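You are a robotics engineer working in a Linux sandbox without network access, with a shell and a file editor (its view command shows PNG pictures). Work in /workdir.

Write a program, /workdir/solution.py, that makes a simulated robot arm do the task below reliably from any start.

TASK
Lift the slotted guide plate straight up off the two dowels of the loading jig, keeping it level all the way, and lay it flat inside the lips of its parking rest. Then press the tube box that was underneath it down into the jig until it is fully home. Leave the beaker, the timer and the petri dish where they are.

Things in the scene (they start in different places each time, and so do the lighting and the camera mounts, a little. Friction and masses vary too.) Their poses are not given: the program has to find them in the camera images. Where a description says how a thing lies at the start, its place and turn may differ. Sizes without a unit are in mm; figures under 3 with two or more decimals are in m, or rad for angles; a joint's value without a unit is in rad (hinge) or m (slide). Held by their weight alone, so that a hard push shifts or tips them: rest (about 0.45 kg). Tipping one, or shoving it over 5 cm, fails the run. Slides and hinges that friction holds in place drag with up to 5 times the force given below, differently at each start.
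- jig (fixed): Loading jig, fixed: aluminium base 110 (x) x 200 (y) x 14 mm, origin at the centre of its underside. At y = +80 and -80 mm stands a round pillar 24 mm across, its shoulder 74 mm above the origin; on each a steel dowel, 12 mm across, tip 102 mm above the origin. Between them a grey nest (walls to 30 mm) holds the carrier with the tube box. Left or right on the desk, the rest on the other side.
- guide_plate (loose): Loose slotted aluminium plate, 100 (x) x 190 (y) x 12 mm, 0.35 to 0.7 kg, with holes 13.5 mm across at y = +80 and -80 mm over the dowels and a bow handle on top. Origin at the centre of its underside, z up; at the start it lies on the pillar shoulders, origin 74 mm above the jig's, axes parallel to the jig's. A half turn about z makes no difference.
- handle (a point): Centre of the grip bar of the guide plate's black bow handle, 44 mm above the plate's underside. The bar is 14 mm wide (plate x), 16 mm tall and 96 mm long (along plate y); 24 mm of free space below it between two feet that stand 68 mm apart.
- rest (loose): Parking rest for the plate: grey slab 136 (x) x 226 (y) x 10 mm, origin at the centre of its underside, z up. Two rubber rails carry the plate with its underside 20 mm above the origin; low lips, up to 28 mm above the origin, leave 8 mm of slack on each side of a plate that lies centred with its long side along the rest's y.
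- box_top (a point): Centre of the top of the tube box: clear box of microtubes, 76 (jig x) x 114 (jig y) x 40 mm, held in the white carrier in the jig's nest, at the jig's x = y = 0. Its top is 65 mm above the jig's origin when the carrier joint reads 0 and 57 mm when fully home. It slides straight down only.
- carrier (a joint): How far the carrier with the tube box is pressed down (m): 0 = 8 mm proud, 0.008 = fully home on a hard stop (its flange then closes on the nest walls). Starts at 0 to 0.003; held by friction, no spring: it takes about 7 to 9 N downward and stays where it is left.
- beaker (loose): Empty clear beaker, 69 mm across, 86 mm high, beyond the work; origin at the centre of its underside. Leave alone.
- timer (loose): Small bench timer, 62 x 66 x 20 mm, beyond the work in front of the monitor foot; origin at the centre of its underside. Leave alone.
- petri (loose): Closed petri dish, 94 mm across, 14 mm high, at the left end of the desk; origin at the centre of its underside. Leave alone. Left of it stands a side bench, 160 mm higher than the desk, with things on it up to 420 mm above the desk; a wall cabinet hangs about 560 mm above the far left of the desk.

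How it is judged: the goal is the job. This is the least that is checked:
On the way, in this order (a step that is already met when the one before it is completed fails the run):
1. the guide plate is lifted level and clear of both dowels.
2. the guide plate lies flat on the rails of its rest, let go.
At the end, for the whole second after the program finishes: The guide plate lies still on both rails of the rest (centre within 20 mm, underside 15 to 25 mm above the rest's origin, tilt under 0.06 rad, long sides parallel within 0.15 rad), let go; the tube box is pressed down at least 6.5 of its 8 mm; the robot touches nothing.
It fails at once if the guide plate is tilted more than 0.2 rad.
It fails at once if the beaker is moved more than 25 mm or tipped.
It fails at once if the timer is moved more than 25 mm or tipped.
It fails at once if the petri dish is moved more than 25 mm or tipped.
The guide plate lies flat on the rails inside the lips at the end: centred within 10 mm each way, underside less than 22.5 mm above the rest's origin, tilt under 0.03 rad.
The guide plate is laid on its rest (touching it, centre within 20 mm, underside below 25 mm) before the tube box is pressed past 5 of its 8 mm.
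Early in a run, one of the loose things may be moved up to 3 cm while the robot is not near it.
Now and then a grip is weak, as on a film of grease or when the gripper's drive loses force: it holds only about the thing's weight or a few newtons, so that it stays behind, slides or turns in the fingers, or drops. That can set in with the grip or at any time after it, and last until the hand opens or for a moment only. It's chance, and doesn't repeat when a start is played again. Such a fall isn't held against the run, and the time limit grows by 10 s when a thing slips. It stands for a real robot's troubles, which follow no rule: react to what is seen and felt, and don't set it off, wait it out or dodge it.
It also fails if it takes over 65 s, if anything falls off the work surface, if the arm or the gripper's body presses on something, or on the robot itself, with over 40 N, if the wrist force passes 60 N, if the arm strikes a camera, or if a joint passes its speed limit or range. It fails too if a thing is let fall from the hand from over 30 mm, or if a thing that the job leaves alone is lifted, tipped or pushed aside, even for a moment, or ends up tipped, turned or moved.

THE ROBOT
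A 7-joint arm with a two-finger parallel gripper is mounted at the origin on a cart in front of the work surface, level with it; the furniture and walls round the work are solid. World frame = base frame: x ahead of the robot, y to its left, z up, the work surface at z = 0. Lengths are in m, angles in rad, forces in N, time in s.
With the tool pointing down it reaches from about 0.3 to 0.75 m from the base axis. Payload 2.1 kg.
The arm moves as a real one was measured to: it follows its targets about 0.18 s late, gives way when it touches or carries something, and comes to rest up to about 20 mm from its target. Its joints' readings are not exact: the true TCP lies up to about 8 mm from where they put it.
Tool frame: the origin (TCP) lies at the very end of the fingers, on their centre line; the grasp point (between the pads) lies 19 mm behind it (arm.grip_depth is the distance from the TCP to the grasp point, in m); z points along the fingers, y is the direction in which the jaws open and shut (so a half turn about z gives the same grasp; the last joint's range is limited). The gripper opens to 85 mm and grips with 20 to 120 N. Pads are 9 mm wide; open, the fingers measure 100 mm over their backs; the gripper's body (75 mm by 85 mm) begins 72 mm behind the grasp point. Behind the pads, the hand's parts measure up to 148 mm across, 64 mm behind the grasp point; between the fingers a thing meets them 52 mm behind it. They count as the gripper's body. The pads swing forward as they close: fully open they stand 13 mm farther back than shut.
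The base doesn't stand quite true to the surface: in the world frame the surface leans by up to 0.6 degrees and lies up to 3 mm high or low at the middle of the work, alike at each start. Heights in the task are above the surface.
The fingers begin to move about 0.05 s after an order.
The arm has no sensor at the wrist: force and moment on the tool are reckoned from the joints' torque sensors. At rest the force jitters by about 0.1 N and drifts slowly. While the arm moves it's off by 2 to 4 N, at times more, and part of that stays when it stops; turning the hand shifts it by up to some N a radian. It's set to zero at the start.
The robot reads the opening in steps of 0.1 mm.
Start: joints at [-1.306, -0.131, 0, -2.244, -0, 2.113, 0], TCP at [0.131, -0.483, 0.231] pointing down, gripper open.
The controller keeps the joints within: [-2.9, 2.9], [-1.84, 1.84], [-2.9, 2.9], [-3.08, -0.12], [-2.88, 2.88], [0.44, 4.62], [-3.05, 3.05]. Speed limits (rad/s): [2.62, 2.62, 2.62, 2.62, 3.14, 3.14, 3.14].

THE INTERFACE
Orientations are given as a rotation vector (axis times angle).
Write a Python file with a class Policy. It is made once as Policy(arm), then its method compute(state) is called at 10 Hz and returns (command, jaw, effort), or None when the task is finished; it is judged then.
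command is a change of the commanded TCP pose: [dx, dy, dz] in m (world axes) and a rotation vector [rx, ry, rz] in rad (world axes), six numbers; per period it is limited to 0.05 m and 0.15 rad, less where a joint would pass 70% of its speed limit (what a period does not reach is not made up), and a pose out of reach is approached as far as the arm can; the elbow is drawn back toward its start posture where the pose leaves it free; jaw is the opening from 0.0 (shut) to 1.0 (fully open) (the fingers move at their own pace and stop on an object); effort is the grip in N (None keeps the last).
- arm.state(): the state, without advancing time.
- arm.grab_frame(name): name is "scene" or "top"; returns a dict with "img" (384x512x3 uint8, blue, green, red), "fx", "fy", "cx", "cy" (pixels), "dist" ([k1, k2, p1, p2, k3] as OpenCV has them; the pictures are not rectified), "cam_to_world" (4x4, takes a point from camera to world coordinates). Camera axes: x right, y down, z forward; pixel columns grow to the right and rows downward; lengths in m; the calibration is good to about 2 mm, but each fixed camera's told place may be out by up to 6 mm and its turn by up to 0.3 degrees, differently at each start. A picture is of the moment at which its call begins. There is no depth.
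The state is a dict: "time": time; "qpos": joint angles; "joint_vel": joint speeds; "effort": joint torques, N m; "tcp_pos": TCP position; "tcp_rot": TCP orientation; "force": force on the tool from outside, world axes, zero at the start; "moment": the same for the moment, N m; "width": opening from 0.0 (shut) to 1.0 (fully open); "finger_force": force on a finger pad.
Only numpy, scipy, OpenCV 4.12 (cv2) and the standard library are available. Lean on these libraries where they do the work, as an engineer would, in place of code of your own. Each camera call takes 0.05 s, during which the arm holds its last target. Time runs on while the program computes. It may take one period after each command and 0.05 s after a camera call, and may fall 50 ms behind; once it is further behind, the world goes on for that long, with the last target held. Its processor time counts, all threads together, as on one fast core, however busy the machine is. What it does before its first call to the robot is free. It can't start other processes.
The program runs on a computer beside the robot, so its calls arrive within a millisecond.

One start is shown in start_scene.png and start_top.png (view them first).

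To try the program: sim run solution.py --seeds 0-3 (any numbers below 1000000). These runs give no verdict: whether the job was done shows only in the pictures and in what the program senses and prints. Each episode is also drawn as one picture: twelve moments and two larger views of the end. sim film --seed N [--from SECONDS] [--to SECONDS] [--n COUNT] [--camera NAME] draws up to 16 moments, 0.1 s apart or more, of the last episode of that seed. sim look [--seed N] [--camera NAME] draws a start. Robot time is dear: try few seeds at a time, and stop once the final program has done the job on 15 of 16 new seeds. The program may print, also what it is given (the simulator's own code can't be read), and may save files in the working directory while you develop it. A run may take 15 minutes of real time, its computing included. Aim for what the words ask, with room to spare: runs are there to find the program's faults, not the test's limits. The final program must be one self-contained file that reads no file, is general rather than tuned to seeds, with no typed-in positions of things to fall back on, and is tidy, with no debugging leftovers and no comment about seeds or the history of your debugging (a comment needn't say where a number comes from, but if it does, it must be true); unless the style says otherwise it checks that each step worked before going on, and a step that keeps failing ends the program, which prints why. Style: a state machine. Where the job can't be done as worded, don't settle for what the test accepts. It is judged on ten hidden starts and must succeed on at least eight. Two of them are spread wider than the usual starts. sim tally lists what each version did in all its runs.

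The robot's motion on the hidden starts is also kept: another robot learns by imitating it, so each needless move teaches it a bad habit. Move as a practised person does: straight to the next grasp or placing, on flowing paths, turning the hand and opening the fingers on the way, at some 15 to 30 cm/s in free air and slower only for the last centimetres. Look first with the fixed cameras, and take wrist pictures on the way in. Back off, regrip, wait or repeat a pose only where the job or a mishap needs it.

View /workdir/start_scene.png

View /workdir/start_top.png

```bash
cd /workdir; ls -la; sim --help; sim run --help; sim look --help; sim film --help; nproc; python3 -c "import cv2,scipy,numpy;print(cv2.__version__,scipy.__version__,numpy.__version__)"; python3 -c "import matplotlib"
```

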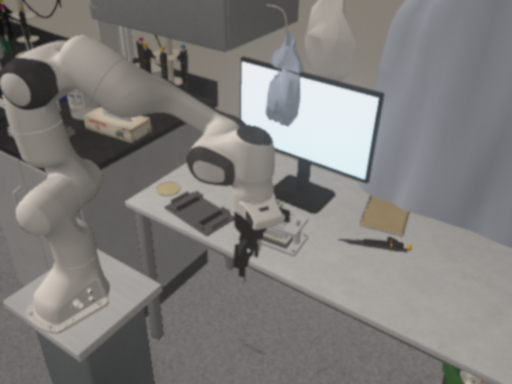

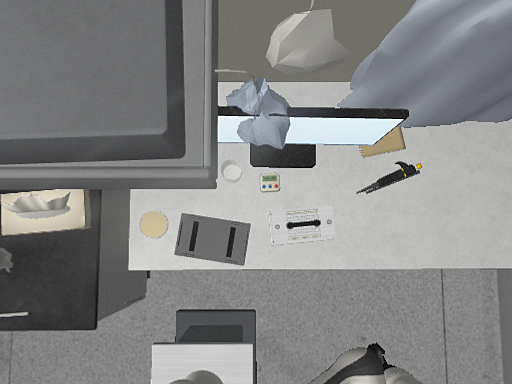

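```text
total 532
drwxr-xr-x  3 agent agent   4096 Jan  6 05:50 .
drwxr-xr-x 23 root  root    4096 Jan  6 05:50 ..
drwxr-xr-x  2 agent agent   4096 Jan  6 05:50 pics
-rw-r--r--  1 agent agent 220128 Jan  1  1970 start_scene.png
-rw-r--r--  1 agent agent 310461 Jan  1  1970 start_top.png
usage: sim [-h] {run,look,film,tally} ...

positional arguments:
  {run,look,film,tally}

options:
  -h, --help            show this help message and exit
usage: sim run [-h] [--seeds SEEDS] [--film] program

positional arguments:
  program

options:
  -h, --help     show this help message and exit
  --seeds SEEDS
  --film
usage: sim look [-h] [--seed SEED] [--camera CAMERA]

options:
  -h, --help       show this help message and exit
  --seed SEED
  --camera CAMERA
usage: sim film [-h] [--seed SEED] [--from START] [--to STOP] [--n N]
                [--camera CAMERA]

options:
  -h, --help       show this help message and exit
  --seed SEED
  --from START
  --to STOP
  --n N
  --camera CAMERA
4
4.12.0 1.16.1 2.3.5
Traceback (most recent call last):
  File "<string>", line 1, in <module>
    import matplotlib
ModuleNotFoundError: No module named 'matplotlib'
```

```bash
cd /workdir; mkdir -p dev data; cat > dev/grab.py <<'E'
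import numpy as np, pickle, time, os
class Policy:
    def __init__(s, arm):
        s.arm=arm
    def compute(s, st):
        d={'state':st}
        for n in ('top','scene'):
            d[n]=[s.arm.grab_frame(n) for _ in range(3)]
            f=d[n][0]
            print(n,{k:(np.round(v,4).tolist()) for k,v in f.items() if k!='img'})
        print(st, s.arm.grip_depth, [a for a in dir(s.arm) if a[0]!='_'])
        fn='/workdir/data/g_%d.pkl'%time.time_ns()
        pickle.dump(d,open(fn,'wb')); print(fn)
        return None
E
sim run dev/grab.py --seeds 0-3; ls data pics; sim look --seed 5; sim tally
```

```text
seed 0: ran (1.6 s)
  peaks (forces smoothed over 0.04 s; joint_speed as a share of its limit): {'wrist_N': 0.05, 'joint_speed': 0.0}
  printed:
    top {'fx': 486.3726, 'fy': 486.3726, 'cx': 255.4035, 'cy': 189.7299, 'dist': [0.0063, 0.0, 0.0, 0.0, 0.0], 'cam_to_world': [[0.0026, -0.9901, 0.1406, 0.4479], [-1.0, -0.003, -0.0026, -0.1394], [0.003, -0.1406, -0.9901, 1.5561], [0.0, 0.0, 0.0, 1.0]]}
    scene {'fx': 494.6196, 'fy': 494.6196, 'cx': 258.032, 'cy': 181.1313, 'dist': [0.026, 0.0, 0.0, 0.0, 0.0], 'cam_to_world': [[0.5233, -0.4684, 0.7119, -0.5962], [-0.8518, -0.2625, 0.4534, -0.9552], [-0.0254, -0.8436, -0.5363, 1.0149], [0.0, 0.0, 0.0, 1.0]]}
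    {'time': 0.0, 'qpos': array([-1.30600173e+00, -1.30661571e-01,  3.46718669e-06, -2.24708861e+00,
           -1.54123476e-07,  2.11260202e+00,  3.42862046e-06]), 'joint_vel': array([-0.00314098, -0.00153954, -0.00251521, -0.00070699,  0.00127888,
            0.00490934,  0.00028178]), 'effort': array([ -0.11772386, -26.7309304 ,  -0.20207705,  23.65210375,
             0.68276207,   2.5308435 ,   0.10226489]), 'tcp_pos': array([ 0.13047504, -0.48116379,  0.2295363 ]), 'tcp_rot': array([-2.49340609,  1.90733167,  0.00476925]), 'force': array([0., 0., 0.]), 'moment': array([-0.00160873, -0.00104058, -0.00241978]), 'finger_force': 0.0, 'width': 0.9995316159250586} 0.0187 ['Unreachable', 'grab_frame', 'grip_depth', 'state']
    /workdir/data/g_1799215515284840241.pkl
seed 1: ran (1.6 s)
  peaks (forces smoothed over 0.04 s; joint_speed as a share of its limit): {'wrist_N': 0.05, 'joint_speed': 0.0}
  printed:
    top {'fx': 486.3726, 'fy': 486.3726, 'cx': 255.4035, 'cy': 189.7299, 'dist': [0.0063, 0.0, 0.0, 0.0, 0.0], 'cam_to_world': [[-0.0192, -0.9927, 0.1189, 0.4477], [-0.9998, 0.0186, -0.0066, -0.1501], [0.0044, -0.119, -0.9929, 1.5516], [0.0, 0.0, 0.0, 1.0]]}
    scene {'fx': 494.6196, 'fy': 494.6196, 'cx': 258.032, 'cy': 181.1313, 'dist': [0.026, 0.0, 0.0, 0.0, 0.0], 'cam_to_world': [[0.5356, -0.45, 0.7146, -0.5801], [-0.8445, -0.2842, 0.454, -0.9368], [-0.0012, -0.8466, -0.5322, 1.0177], [0.0, 0.0, 0.0, 1.0]]}
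    {'time': 0.0, 'qpos': array([-1.30599954e+00, -1.30659560e-01,  4.07593012e-07, -2.24709080e+00,
            4.65627364e-07,  2.11260782e+00, -9.07790466e-07]), 'joint_vel': array([-0.00267713, -0.00036155,  0.00353654,  0.00203709,  0.00167705,
            0.00250163,  0.00119054]), 'effort': array([ -0.11189774, -26.6875785 ,  -0.18123621,  23.70370935,
             0.7213794 ,   2.54749367,   0.10158611]), 'tcp_pos': array([ 0.13047496, -0.48116443,  0.2295348 ]), 'tcp_rot': array([-2.49340931,  1.90732785,  0.00476635]), 'force': array([0., 0., 0.]), 'moment': array([ 0.00238786, -0.00546332,  0.00161638]), 'finger_force': 0.0, 'width': 0.9995316159250586} 0.0187 ['Unreachable', 'grab_frame', 'grip_depth', 'state']
    /workdir/data/g_1799215515096642974.pkl
seed 2: ran (1.6 s)
  peaks (forces smoothed over 0.04 s; joint_speed as a share of its limit): {'wrist_N': 0.05, 'joint_speed': 0.0}
  printed:
    top {'fx': 486.3726, 'fy': 486.3726, 'cx': 255.4035, 'cy': 189.7299, 'dist': [0.0063, 0.0, 0.0, 0.0, 0.0], 'cam_to_world': [[-0.0292, -0.9901, 0.1375, 0.4339], [-0.9996, 0.0297, 0.0016, -0.1576], [-0.0056, -0.1374, -0.9905, 1.5804], [0.0, 0.0, 0.0, 1.0]]}
    scene {'fx': 494.6196, 'fy': 494.6196, 'cx': 258.032, 'cy': 181.1313, 'dist': [0.026, 0.0, 0.0, 0.0, 0.0], 'cam_to_world': [[0.5378, -0.4506, 0.7125, -0.6009], [-0.843, -0.2922, 0.4516, -0.9555], [0.0047, -0.8436, -0.537, 1.0235], [0.0, 0.0, 0.0, 1.0]]}
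    {'time': 0.0, 'qpos': array([-1.30599659e+00, -1.30659485e-01,  1.81862311e-06, -2.24708882e+00,
           -1.92128724e-06,  2.11260958e+00,  5.54315076e-07]), 'joint_vel': array([ 0.00200833,  0.00090404,  0.00201268, -0.00301946,  0.00128548,
            0.00088314,  0.00021003]), 'effort': array([ -0.11850595, -26.72737063,  -0.24602906,  23.65163088,
             0.69463879,   2.53378573,   0.05537294]), 'tcp_pos': array([ 0.13047691, -0.48116531,  0.22953583]), 'tcp_rot': array([-2.49341643,  1.90732514,  0.00476392]), 'force': array([0., 0., 0.]), 'moment': array([ 0.00060138,  0.00313741, -0.00170875]), 'finger_force': 0.0, 'width': 0.9995316159250586} 0.0187 ['Unreachable', 'grab_frame', 'grip_depth', 'state']
    /workdir/data/g_1799215515271786610.pkl
seed 3: ran (1.6 s)
  peaks (forces smoothed over 0.04 s; joint_speed as a share of its limit): {'wrist_N': 0.05, 'joint_speed': 0.0}
  printed:
    top {'fx': 486.3726, 'fy': 486.3726, 'cx': 255.4035, 'cy': 189.7299, 'dist': [0.0063, 0.0, 0.0, 0.0, 0.0], 'cam_to_world': [[-0.0124, -0.992, 0.1254, 0.4492], [-0.9999, 0.0126, 0.0008, -0.158], [-0.0024, -0.1254, -0.9921, 1.5754], [0.0, 0.0, 0.0, 1.0]]}
    scene {'fx': 494.6196, 'fy': 494.6196, 'cx': 258.032, 'cy': 181.1313, 'dist': [0.026, 0.0, 0.0, 0.0, 0.0], 'cam_to_world': [[0.5579, -0.4312, 0.7091, -0.5914], [-0.8295, -0.3165, 0.4601, -0.9438], [0.026, -0.8449, -0.5342, 1.0278], [0.0, 0.0, 0.0, 1.0]]}
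    {'time': 0.0, 'qpos': array([-1.30599872e+00, -1.30659880e-01, -3.72634857e-07, -2.24708907e+00,
            3.41838900e-06,  2.11260666e+00,  1.24611534e-06]), 'joint_vel': array([ 0.0003526 ,  0.00153006, -0.0005142 , -0.00228093, -0.00025128,
           -0.00183609, -0.00020362]), 'effort': array([ -0.07449246, -26.70885787,  -0.22339551,  23.61203963,
             0.69351172,   2.55894827,   0.11063384]), 'tcp_pos': array([ 0.13047571, -0.48116467,  0.22953565]), 'tcp_rot': array([-2.49340463,  1.90733144,  0.00476273]), 'force': array([0., 0., 0.]), 'moment': array([-0.00158923, -0.00220931, -0.00337842]), 'finger_force': 0.0, 'width': 0.9995316159250586} 0.0187 ['Unreachable', 'grab_frame', 'grip_depth', 'state']
    /workdir/data/g_1799215515283244074.pkl
4 run
data:
g_1799215515096642974.pkl
g_1799215515271786610.pkl
g_1799215515283244074.pkl
g_1799215515284840241.pkl

pics:
picture: /workdir/pics/look_1.png
version 1, dev/grab.py: 4 runs, on seeds 0-3; peak wrist force 0 N, highest fall 0 mm, largest shift of a thing to be left alone 0 mm
The program as it stands hasn't run.
```

```bash
cd /workdir; cat > dev/show.py <<'E'
import pickle,glob,cv2,numpy as np,sys
rows=[]
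for f in sorted(glob.glob('data/g_*.pkl')):
    d=pickle.load(open(f,'rb'))
    t=d['top'][0]['img'][150:290,110:380]; s=d['scene'][0]['img'][150:290,120:340]
    rows.append(cv2.resize(np.hstack([t,s]),None,fx=3,fy=3,interpolation=cv2.INTER_CUBIC))
cv2.imwrite('pics/a.png',np.vstack(rows))
E
python3 dev/show.py
```

View /workdir/pics/a.png

View /workdir/pics/look_1.png

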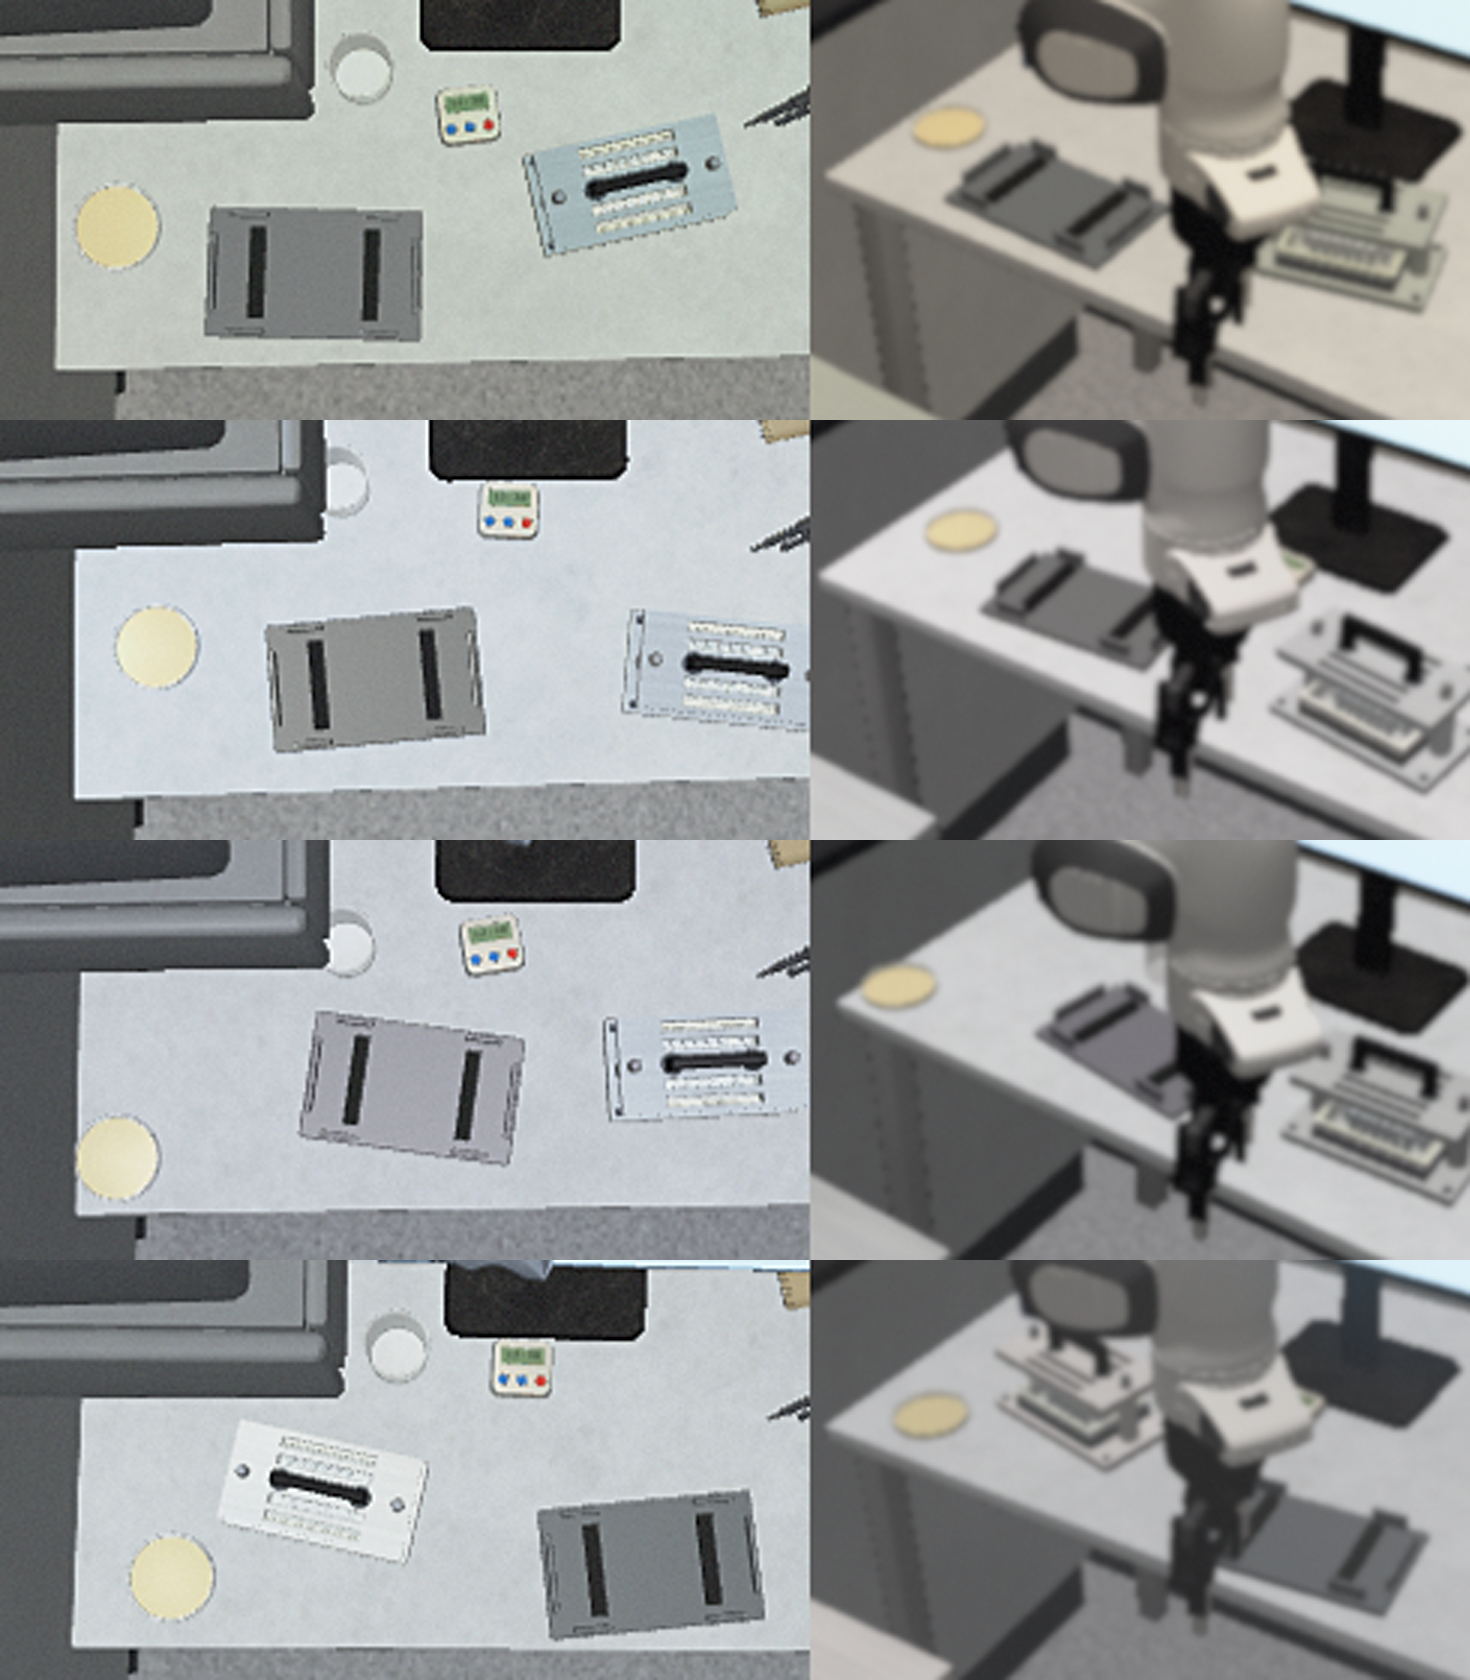

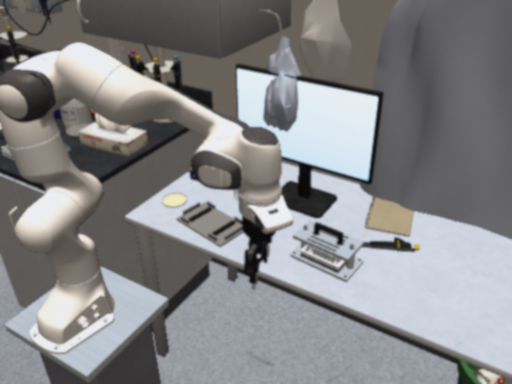

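```bash
cd /workdir; sim run dev/grab.py --seeds 4-19 | grep -c ran; cat > dev/rect.py <<'E'
import pickle,glob,cv2,numpy as np,sys
def proj(f,P):
    T=np.linalg.inv(f['cam_to_world']); c=P@T[:3,:3].T+T[:3,3]
    n=c[...,:2]/c[...,2:]; n=n*(1+f['dist'][0]*(n**2).sum(-1,keepdims=True))
    return n*[f['fx'],f['fy']]+[f['cx'],f['cy']]
if __name__=='__main__':
  rows=[]
  for fn in sorted(glob.glob('data/g_*.pkl')):
    d=pickle.load(open(fn,'rb')); f=d['top'][0]
    X,Y=np.meshgrid(np.arange(.8,.35,-.002),np.arange(.3,-.6,-.002),indexing='ij')
    uv=proj(f,np.stack([X,Y,0*X+.02],-1)).astype('f4')
    rows.append(cv2.remap(f['img'],uv[...,0],uv[...,1],cv2.INTER_CUBIC))
  cv2.imwrite('pics/a.png',np.vstack([np.hstack(rows[i:i+4]) for i in range(0,20,4)]))
  a=[x['img'].astype(float) for x in d['top']];print((a[0]-a[1]).std())
  a=[x['img'].astype(float) for x in d['scene']];print((a[0]-a[1]).std())
E
python3 dev/rect.py; sim look --seed 5 --camera wrist
```

View /workdir/pics/a.png

```text
16
2.9465487957986594
0.8474431229728949
refused: cameras: scene, top
```

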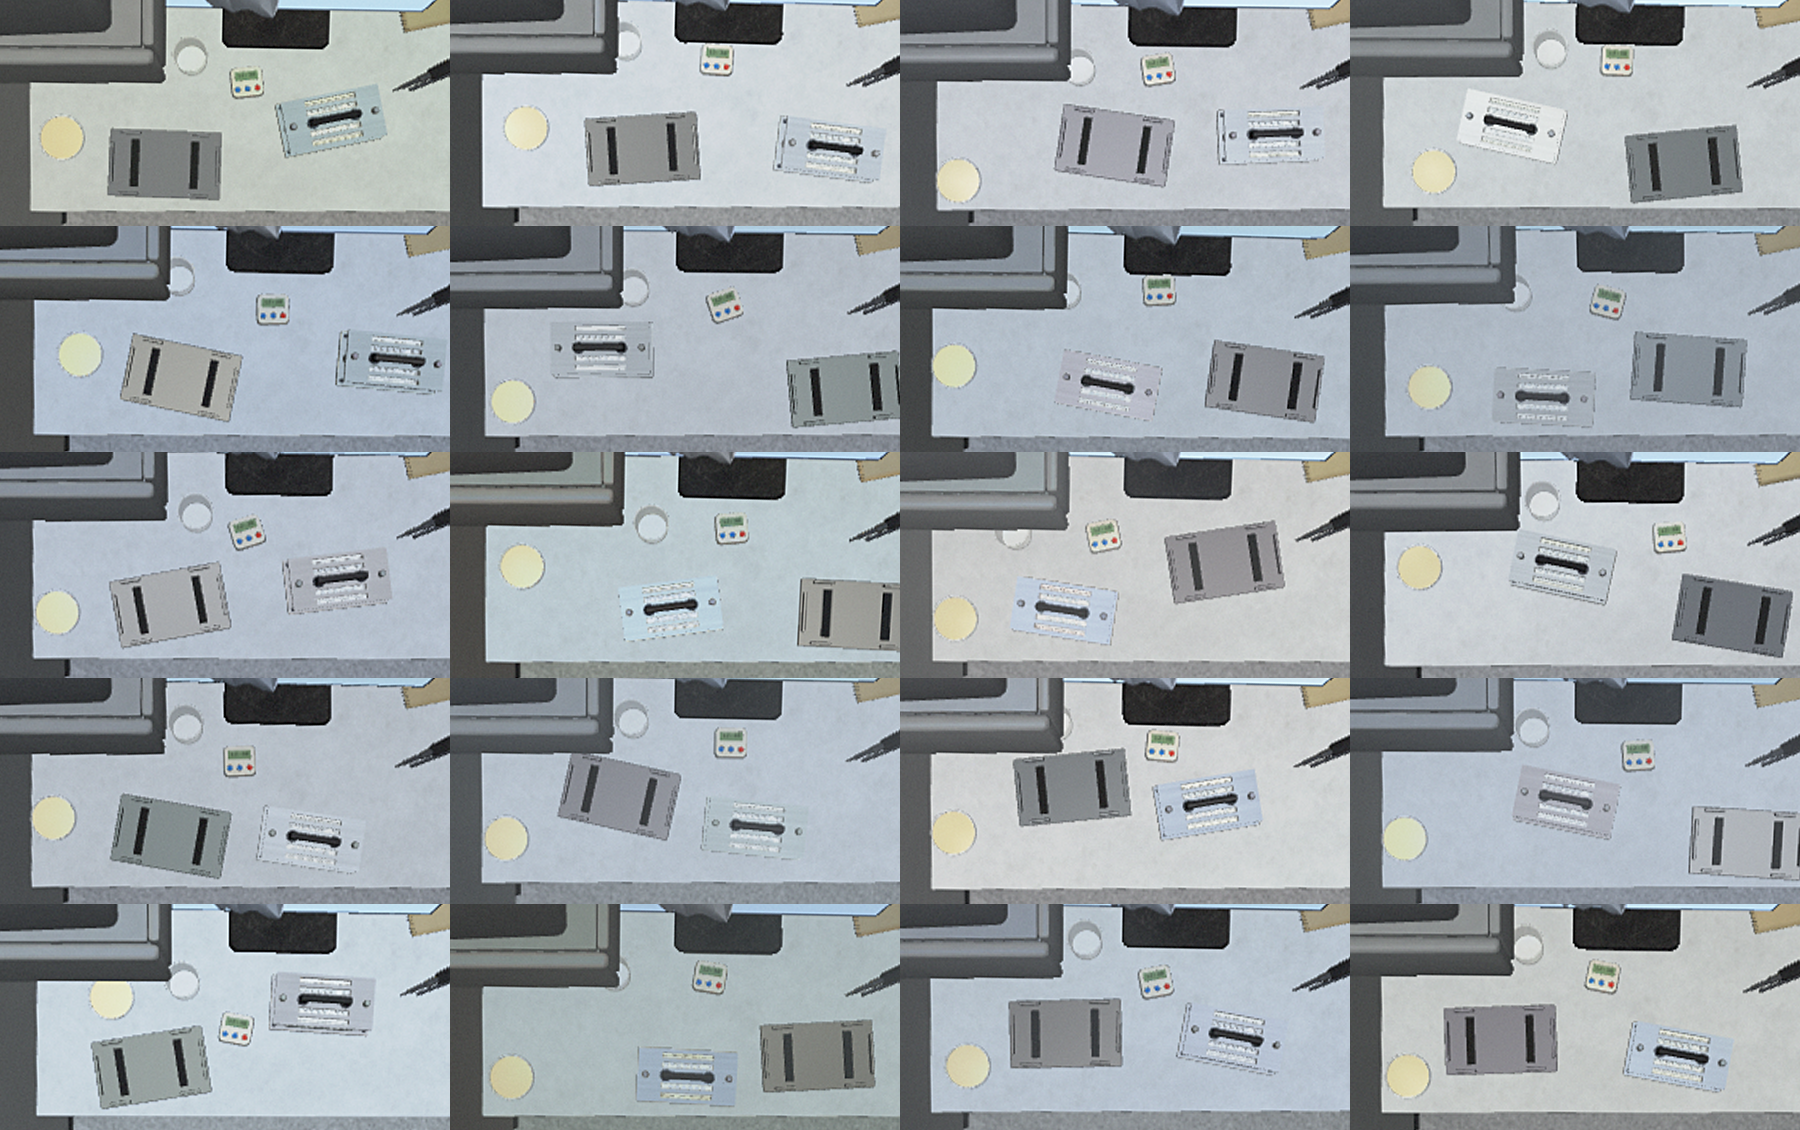

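```bash
cd /workdir; cat > dev/bars.py <<'E'
import pickle,glob,cv2,numpy as np,sys,time
sys.path.insert(0,'dev')
from rect import proj
def back(f,uv,z):
    K=np.array([[f['fx'],0,f['cx']],[0,f['fy'],f['cy']],[0,0,1]])
    n=cv2.undistortPoints(np.asarray(uv,float).reshape(-1,1,2),K,np.array(f['dist'],float)).reshape(-1,2)
    T=np.array(f['cam_to_world']);r=np.c_[n,np.ones(len(n))]@T[:3,:3].T
    return T[:3,3]+r*((z-T[2,3])/r[:,2:])
def bars(f,z):
    g=cv2.GaussianBlur(f['img'].astype('f4').mean(2),(0,0),.7)
    c=cv2.morphologyEx(g,cv2.MORPH_CLOSE,np.ones((11,11),'u1'))
    n,l,st,_=cv2.connectedComponentsWithStats((g<.68*c).astype('u1'))
    out=[]
    for i in range(1,n):
        if not 60<st[i,4]<400: continue
        v,u=np.nonzero(l==i);P=back(f,np.c_[u,v],z)[:,:2]
        w,V=np.linalg.eigh(np.cov(P.T));s=np.sqrt(12*w)
        if .07<s[1]<.13 and .008<s[0]<.028: out.append((P.mean(0),V[:,1],s))
    return out
if __name__=='__main__':
  A=[];B=[]
  for fn in sorted(glob.glob('data/g_*.pkl')):
    d=pickle.load(open(fn,'rb')); f=d['top'][0]
    b=bars(f,.02); print([(x[0].round(3).tolist(),(x[2]*1e3).round().tolist()) for x in b])
    r=[x for x in b if abs(x[1][0])>.8 and .38<x[0][0]<.7]; h=[x for x in bars(f,.122) if abs(x[1][1])>.9 and .38<x[0][0]<.66 and x[0][1]>-.56]
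    if len(r)!=2 or len(h)!=1: print('bad');continue
    ey=r[0][0]-r[1][0];print(np.linalg.norm(ey));ey/=np.linalg.norm(ey)
    for L,c,ey,z in((A,(r[0][0]+r[1][0])/2,ey,.02),(B,h[0][0],h[0][1],.086)):
        ey=ey*np.sign(ey[1]);ex=np.array([ey[1],-ey[0]])
        X,Y=np.meshgrid(np.arange(.08,-.08,-.00025),np.arange(.125,-.125,-.00025),indexing='ij')
        P=c+X[...,None]*ex+Y[...,None]*ey
        uv=proj(f,np.dstack([P,0*X+z])).astype('f4')
        L.append(cv2.remap(f['img'],uv[...,0],uv[...,1],cv2.INTER_CUBIC))
  o=np.vstack([np.mean(A,0),np.mean(B,0)]).astype('u1')
  o[::40,20::40]=(0,0,255);o[1::40,20::40]=(0,0,255)
  cv2.imwrite('pics/a.png',o)
  a=np.mean(A,0).mean(2);b=np.mean(B,0).mean(2)
  print(a[320,::4].round());print(a[::4,500+232].round());print(b[320,::4].round());print(b[::4,460:540].mean(1).round())
E
python3 dev/bars.py
```

View /workdir/pics/a.png

```text
[([0.582, 0.473], [28.0, 95.0]), ([0.564, -0.367], [19.0, 114.0]), ([0.477, 0.031], [18.0, 97.0]), ([0.473, -0.088], [17.0, 96.0]), ([0.093, -0.158], [12.0, 106.0])]
0.1192596713511937
[([0.584, 0.654], [14.0, 92.0]), ([0.506, -0.143], [17.0, 95.0]), ([0.499, -0.024], [18.0, 96.0]), ([0.506, -0.469], [20.0, 115.0]), ([0.33, -0.945], [11.0, 125.0]), ([0.107, -0.165], [14.0, 122.0]), ([0.067, -0.419], [27.0, 81.0])]
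bad
[([0.519, -0.069], [17.0, 96.0]), ([0.501, -0.187], [17.0, 96.0]), ([0.534, -0.45], [20.0, 116.0]), ([0.1, -0.174], [15.0, 105.0]), ([0.064, -0.442], [25.0, 82.0])]
0.11960340205369979
[([0.552, -0.021], [19.0, 113.0]), ([0.479, -0.428], [18.0, 95.0]), ([0.466, -0.308], [17.0, 97.0]), ([0.117, -0.162], [8.0, 83.0])]
0.11990006885986455
[([0.58, 0.647], [13.0, 86.0]), ([0.509, -0.002], [17.0, 96.0]), ([0.534, -0.493], [20.0, 117.0]), ([0.485, -0.119], [17.0, 96.0]), ([0.107, -0.164], [12.0, 97.0]), ([0.082, -0.441], [22.0, 109.0])]
bad
[([0.559, 0.001], [20.0, 114.0]), ([0.479, -0.551], [19.0, 97.0]), ([0.469, -0.432], [19.0, 96.0]), ([0.107, -0.167], [8.0, 101.0]), ([0.078, -0.594], [26.0, 80.0]), ([0.067, -0.457], [12.0, 77.0])]
0.11942941824483451
[([0.794, -0.131], [23.0, 101.0]), ([0.499, -0.371], [18.0, 97.0]), ([0.481, -0.489], [18.0, 96.0]), ([0.484, -0.114], [19.0, 111.0]), ([0.108, -0.441], [20.0, 115.0])]
0.11905847522270989
[([0.517, -0.318], [17.0, 95.0]), ([0.509, -0.437], [17.0, 94.0]), ([0.459, -0.084], [19.0, 112.0]), ([0.098, -0.172], [18.0, 111.0]), ([0.103, -0.957], [14.0, 74.0])]
0.11954220420116009
[([0.583, 0.655], [23.0, 124.0]), ([0.548, -0.38], [20.0, 115.0]), ([0.506, -0.098], [17.0, 96.0]), ([0.484, 0.02], [18.0, 96.0]), ([0.112, -0.165], [13.0, 107.0]), ([0.082, -0.422], [24.0, 70.0])]
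bad
[([0.477, -0.452], [16.0, 99.0]), ([0.472, -0.571], [19.0, 97.0]), ([0.491, -0.141], [19.0, 112.0]), ([0.114, -0.169], [10.0, 108.0]), ([0.079, -0.453], [23.0, 92.0])]
0.11960517602411289
[([0.589, -0.409], [17.0, 96.0]), ([0.571, -0.29], [17.0, 95.0]), ([0.486, -0.023], [18.0, 112.0]), ([0.096, -0.162], [10.0, 109.0]), ([0.07, -0.432], [24.0, 112.0])]
0.1195771068345991
[([0.578, -0.123], [19.0, 112.0]), ([0.483, -0.407], [17.0, 95.0]), ([0.464, -0.525], [18.0, 96.0]), ([0.113, -0.168], [13.0, 72.0])]
0.11921392958617925
[([0.566, 0.652], [12.0, 129.0]), ([0.494, 0.019], [17.0, 96.0]), ([0.474, -0.099], [17.0, 96.0]), ([0.479, -0.326], [19.0, 114.0]), ([0.106, -0.161], [15.0, 100.0]), ([0.088, -0.442], [13.0, 99.0])]
bad
[([0.579, 0.021], [17.0, 96.0]), ([0.552, -0.096], [17.0, 95.0]), ([0.503, -0.314], [18.0, 111.0]), ([0.112, -0.165], [17.0, 112.0]), ([0.073, -0.428], [22.0, 86.0])]
0.11961964040396966
[([0.588, -0.102], [17.0, 96.0]), ([0.576, 0.017], [18.0, 96.0]), ([0.553, -0.319], [20.0, 114.0]), ([0.091, -0.46], [19.0, 72.0]), ([0.086, -0.576], [26.0, 73.0])]
0.11933756301407752
[([0.559, -0.13], [20.0, 110.0]), ([0.474, -0.434], [18.0, 96.0]), ([0.466, -0.554], [19.0, 96.0]), ([0.112, -0.166], [18.0, 91.0]), ([0.088, -0.445], [10.0, 95.0])]
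0.11987800929528752
[([0.572, 0.645], [20.0, 117.0]), ([0.609, -0.349], [21.0, 114.0]), ([0.483, -0.06], [18.0, 96.0]), ([0.465, 0.058], [18.0, 96.0]), ([0.096, -0.172], [14.0, 111.0]), ([0.063, -0.428], [25.0, 77.0])]
bad
[([0.5, -0.495], [18.0, 93.0]), ([0.493, -0.376], [17.0, 94.0]), ([0.456, -0.174], [19.0, 111.0]), ([0.33, -0.932], [9.0, 102.0]), ([0.095, -0.161], [10.0, 107.0])]
0.119183022780581
[([0.591, 0.658], [13.0, 96.0]), ([0.543, -0.089], [16.0, 95.0]), ([0.54, 0.03], [16.0, 93.0]), ([0.536, -0.371], [20.0, 113.0]), ([0.111, -0.162], [15.0, 98.0]), ([0.086, -0.429], [23.0, 107.0])]
bad
[([0.527, 0.059], [17.0, 98.0]), ([0.529, -0.059], [17.0, 96.0]), ([0.499, -0.362], [20.0, 113.0]), ([0.111, -0.163], [16.0, 107.0]), ([0.079, -0.413], [25.0, 78.0])]
0.11886607702837146
[197. 197. 197. 197. 198. 199. 201. 205. 205. 199. 186. 166. 144. 129.
 120. 113. 108. 105. 107. 113. 118. 118. 115. 114. 118. 129. 140. 147.
 149. 147. 145. 144. 144. 144. 144. 143. 143. 143. 144. 144. 144. 144.
 143. 143. 143. 143. 143. 143. 143. 143. 145. 147. 150. 153. 153. 144.
 119.  86.  56.  38.  34.  39.  45.  47.  47.  47.  46.  46.  45.  43.
  41.  45.  58.  80. 107. 132. 147. 152. 152. 150. 146. 144. 144. 144.
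 144. 144. 143. 143. 142. 142. 142. 142. 142. 143. 143. 143. 143. 143.
 143. 143. 143. 143. 143. 143. 143. 143. 142. 143. 142. 142. 142. 142.
 142. 143. 143. 143. 143. 143. 143. 143. 143. 143. 143. 143. 143. 143.
 143. 143. 143. 143. 143. 143. 143. 142. 142. 142. 142. 142. 143. 143.
 142. 142. 142. 142. 142. 142. 142. 142. 142. 142. 143. 143. 143. 143.
 142. 142. 143. 143. 143. 142. 142. 142. 141. 141. 141. 141. 141. 142.
 142. 143. 144. 148. 153. 154. 144. 122.  92.  64.  45.  38.  37.  40.
  44.  46.  47.  47.  47.  46.  44.  42.  42.  46.  60.  86. 115. 141.
 155. 156. 150. 145. 143. 142. 142. 141. 141. 141. 141. 142. 142. 142.
 142. 142. 142. 142. 142. 142. 142. 141. 142. 142. 142. 144. 147. 151.
 148. 135. 115.  93.  77.  72.  80.  98. 120. 136. 142. 140. 140. 151.
 171. 191. 204. 206. 203. 198. 197. 197. 197. 197. 196. 196.]
[197. 197. 197. 197. 196. 197. 198. 201. 206. 207. 199. 182. 161. 143.
 131. 128. 129. 128. 125. 119. 111. 107. 110. 118. 128. 137. 144. 149.
 151. 146. 134. 116.  95.  75.  60.  48.  41.  40.  42.  44.  44.  45.
  45.  46.  46.  47.  47.  47.  47.  48.  48.  48.  47.  47.  46.  46.
  47.  47.  47.  48.  48.  48.  47.  47.  47.  46.  46.  45.  45.  45.
  46.  46.  47.  47.  46.  46.  46.  46.  46.  46.  46.  46.  46.  46.
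  47.  47.  47.  47.  47.  46.  46.  46.  46.  46.  46.  47.  47.  46.
  46.  46.  46.  46.  46.  46.  46.  46.  46.  46.  45.  45.  45.  46.
  47.  47.  48.  48.  47.  47.  46.  46.  45.  45.  43.  40.  38.  44.
  59.  81. 106. 128. 142. 148. 150. 149. 144. 138. 130. 125. 125. 129.
 131. 129. 124. 118. 114. 115. 123. 140. 160. 179. 191. 197. 199. 199.
 199. 197. 196. 196. 195. 195.]
[197. 198. 198. 198. 199. 199. 199. 199. 199. 199. 199. 199. 199. 199.
 199. 199. 200. 200. 200. 200. 199. 195. 191. 186. 184. 185. 188. 193.
 196. 197. 191. 184. 176. 171. 168. 168. 167. 166. 165. 164. 162. 157.
 147. 133. 120. 111. 108. 109. 115. 126. 142. 159. 170. 174. 175. 176.
 178. 182. 187. 192. 194. 194. 194. 194. 195. 195. 195. 193. 189. 180.
 165. 147. 130. 113. 102.  93.  83.  74.  68.  63.  59.  55.  51.  48.
  48.  50.  52.  55.  56.  57.  58.  58.  58.  58.  57.  56.  54.  52.
  52.  52.  52.  53.  53.  55.  55.  54.  54.  54.  53.  52.  51.  50.
  49.  49.  50.  51.  52.  54.  55.  56.  56.  55.  54.  53.  52.  52.
  52.  52.  51.  51.  51.  51.  51.  52.  53.  53.  52.  50.  50.  50.
  51.  51.  51.  51.  52.  52.  53.  52.  51.  51.  51.  51.  51.  52.
  53.  54.  56.  57.  58.  59.  60.  61.  61.  61.  60.  59.  57.  56.
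  56.  55.  57.  60.  63.  69.  80.  95. 110. 126. 137. 144. 149. 155.
 162. 170. 177. 183. 188. 191. 194. 196. 196. 195. 194. 191. 186. 179.
 170. 163. 158. 154. 149. 142. 135. 129. 123. 116. 112. 115. 127. 141.
 154. 166. 173. 178. 179. 179. 180. 184. 189. 191. 189. 183. 177. 177.
 183. 191. 197. 199. 198. 197. 196. 196. 197. 197. 197. 197. 197. 197.
 197. 197. 197. 197. 197. 196. 196. 196. 196. 197. 197. 197.]
[187. 186. 188. 192. 196. 199. 199. 199. 199. 198. 198. 197. 197. 198.
 198. 198. 198. 198. 197. 198. 198. 198. 198. 199. 199. 198. 195. 192.
 190. 190. 192. 194. 195. 190. 181. 171. 170. 180. 197. 212. 216. 211.
 203. 197. 193. 190. 188. 187. 190. 194. 194. 190. 181. 173. 170. 175.
 186. 196. 203. 208. 212. 213. 212. 207. 202. 199. 199. 196. 186. 167.
 141. 112.  84.  64.  52.  49.  51.  56.  59.  58.  53.  47.  45.  57.
  85. 123. 161. 187. 200. 203. 200. 193. 185. 179. 180. 189. 200. 210.
 216. 219. 219. 216. 210. 201. 193. 189. 189. 191. 190. 187. 182. 179.
 183. 191. 201. 207. 208. 207. 207. 208. 206. 201. 196. 192. 192. 192.
 191. 188. 186. 185. 185. 185. 183. 180. 177. 177. 181. 186. 191. 195.
 197. 198. 198. 198. 197. 197. 197. 197. 197. 197. 198. 198. 196. 193.
 190. 189. 188. 189. 189. 190.]
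```

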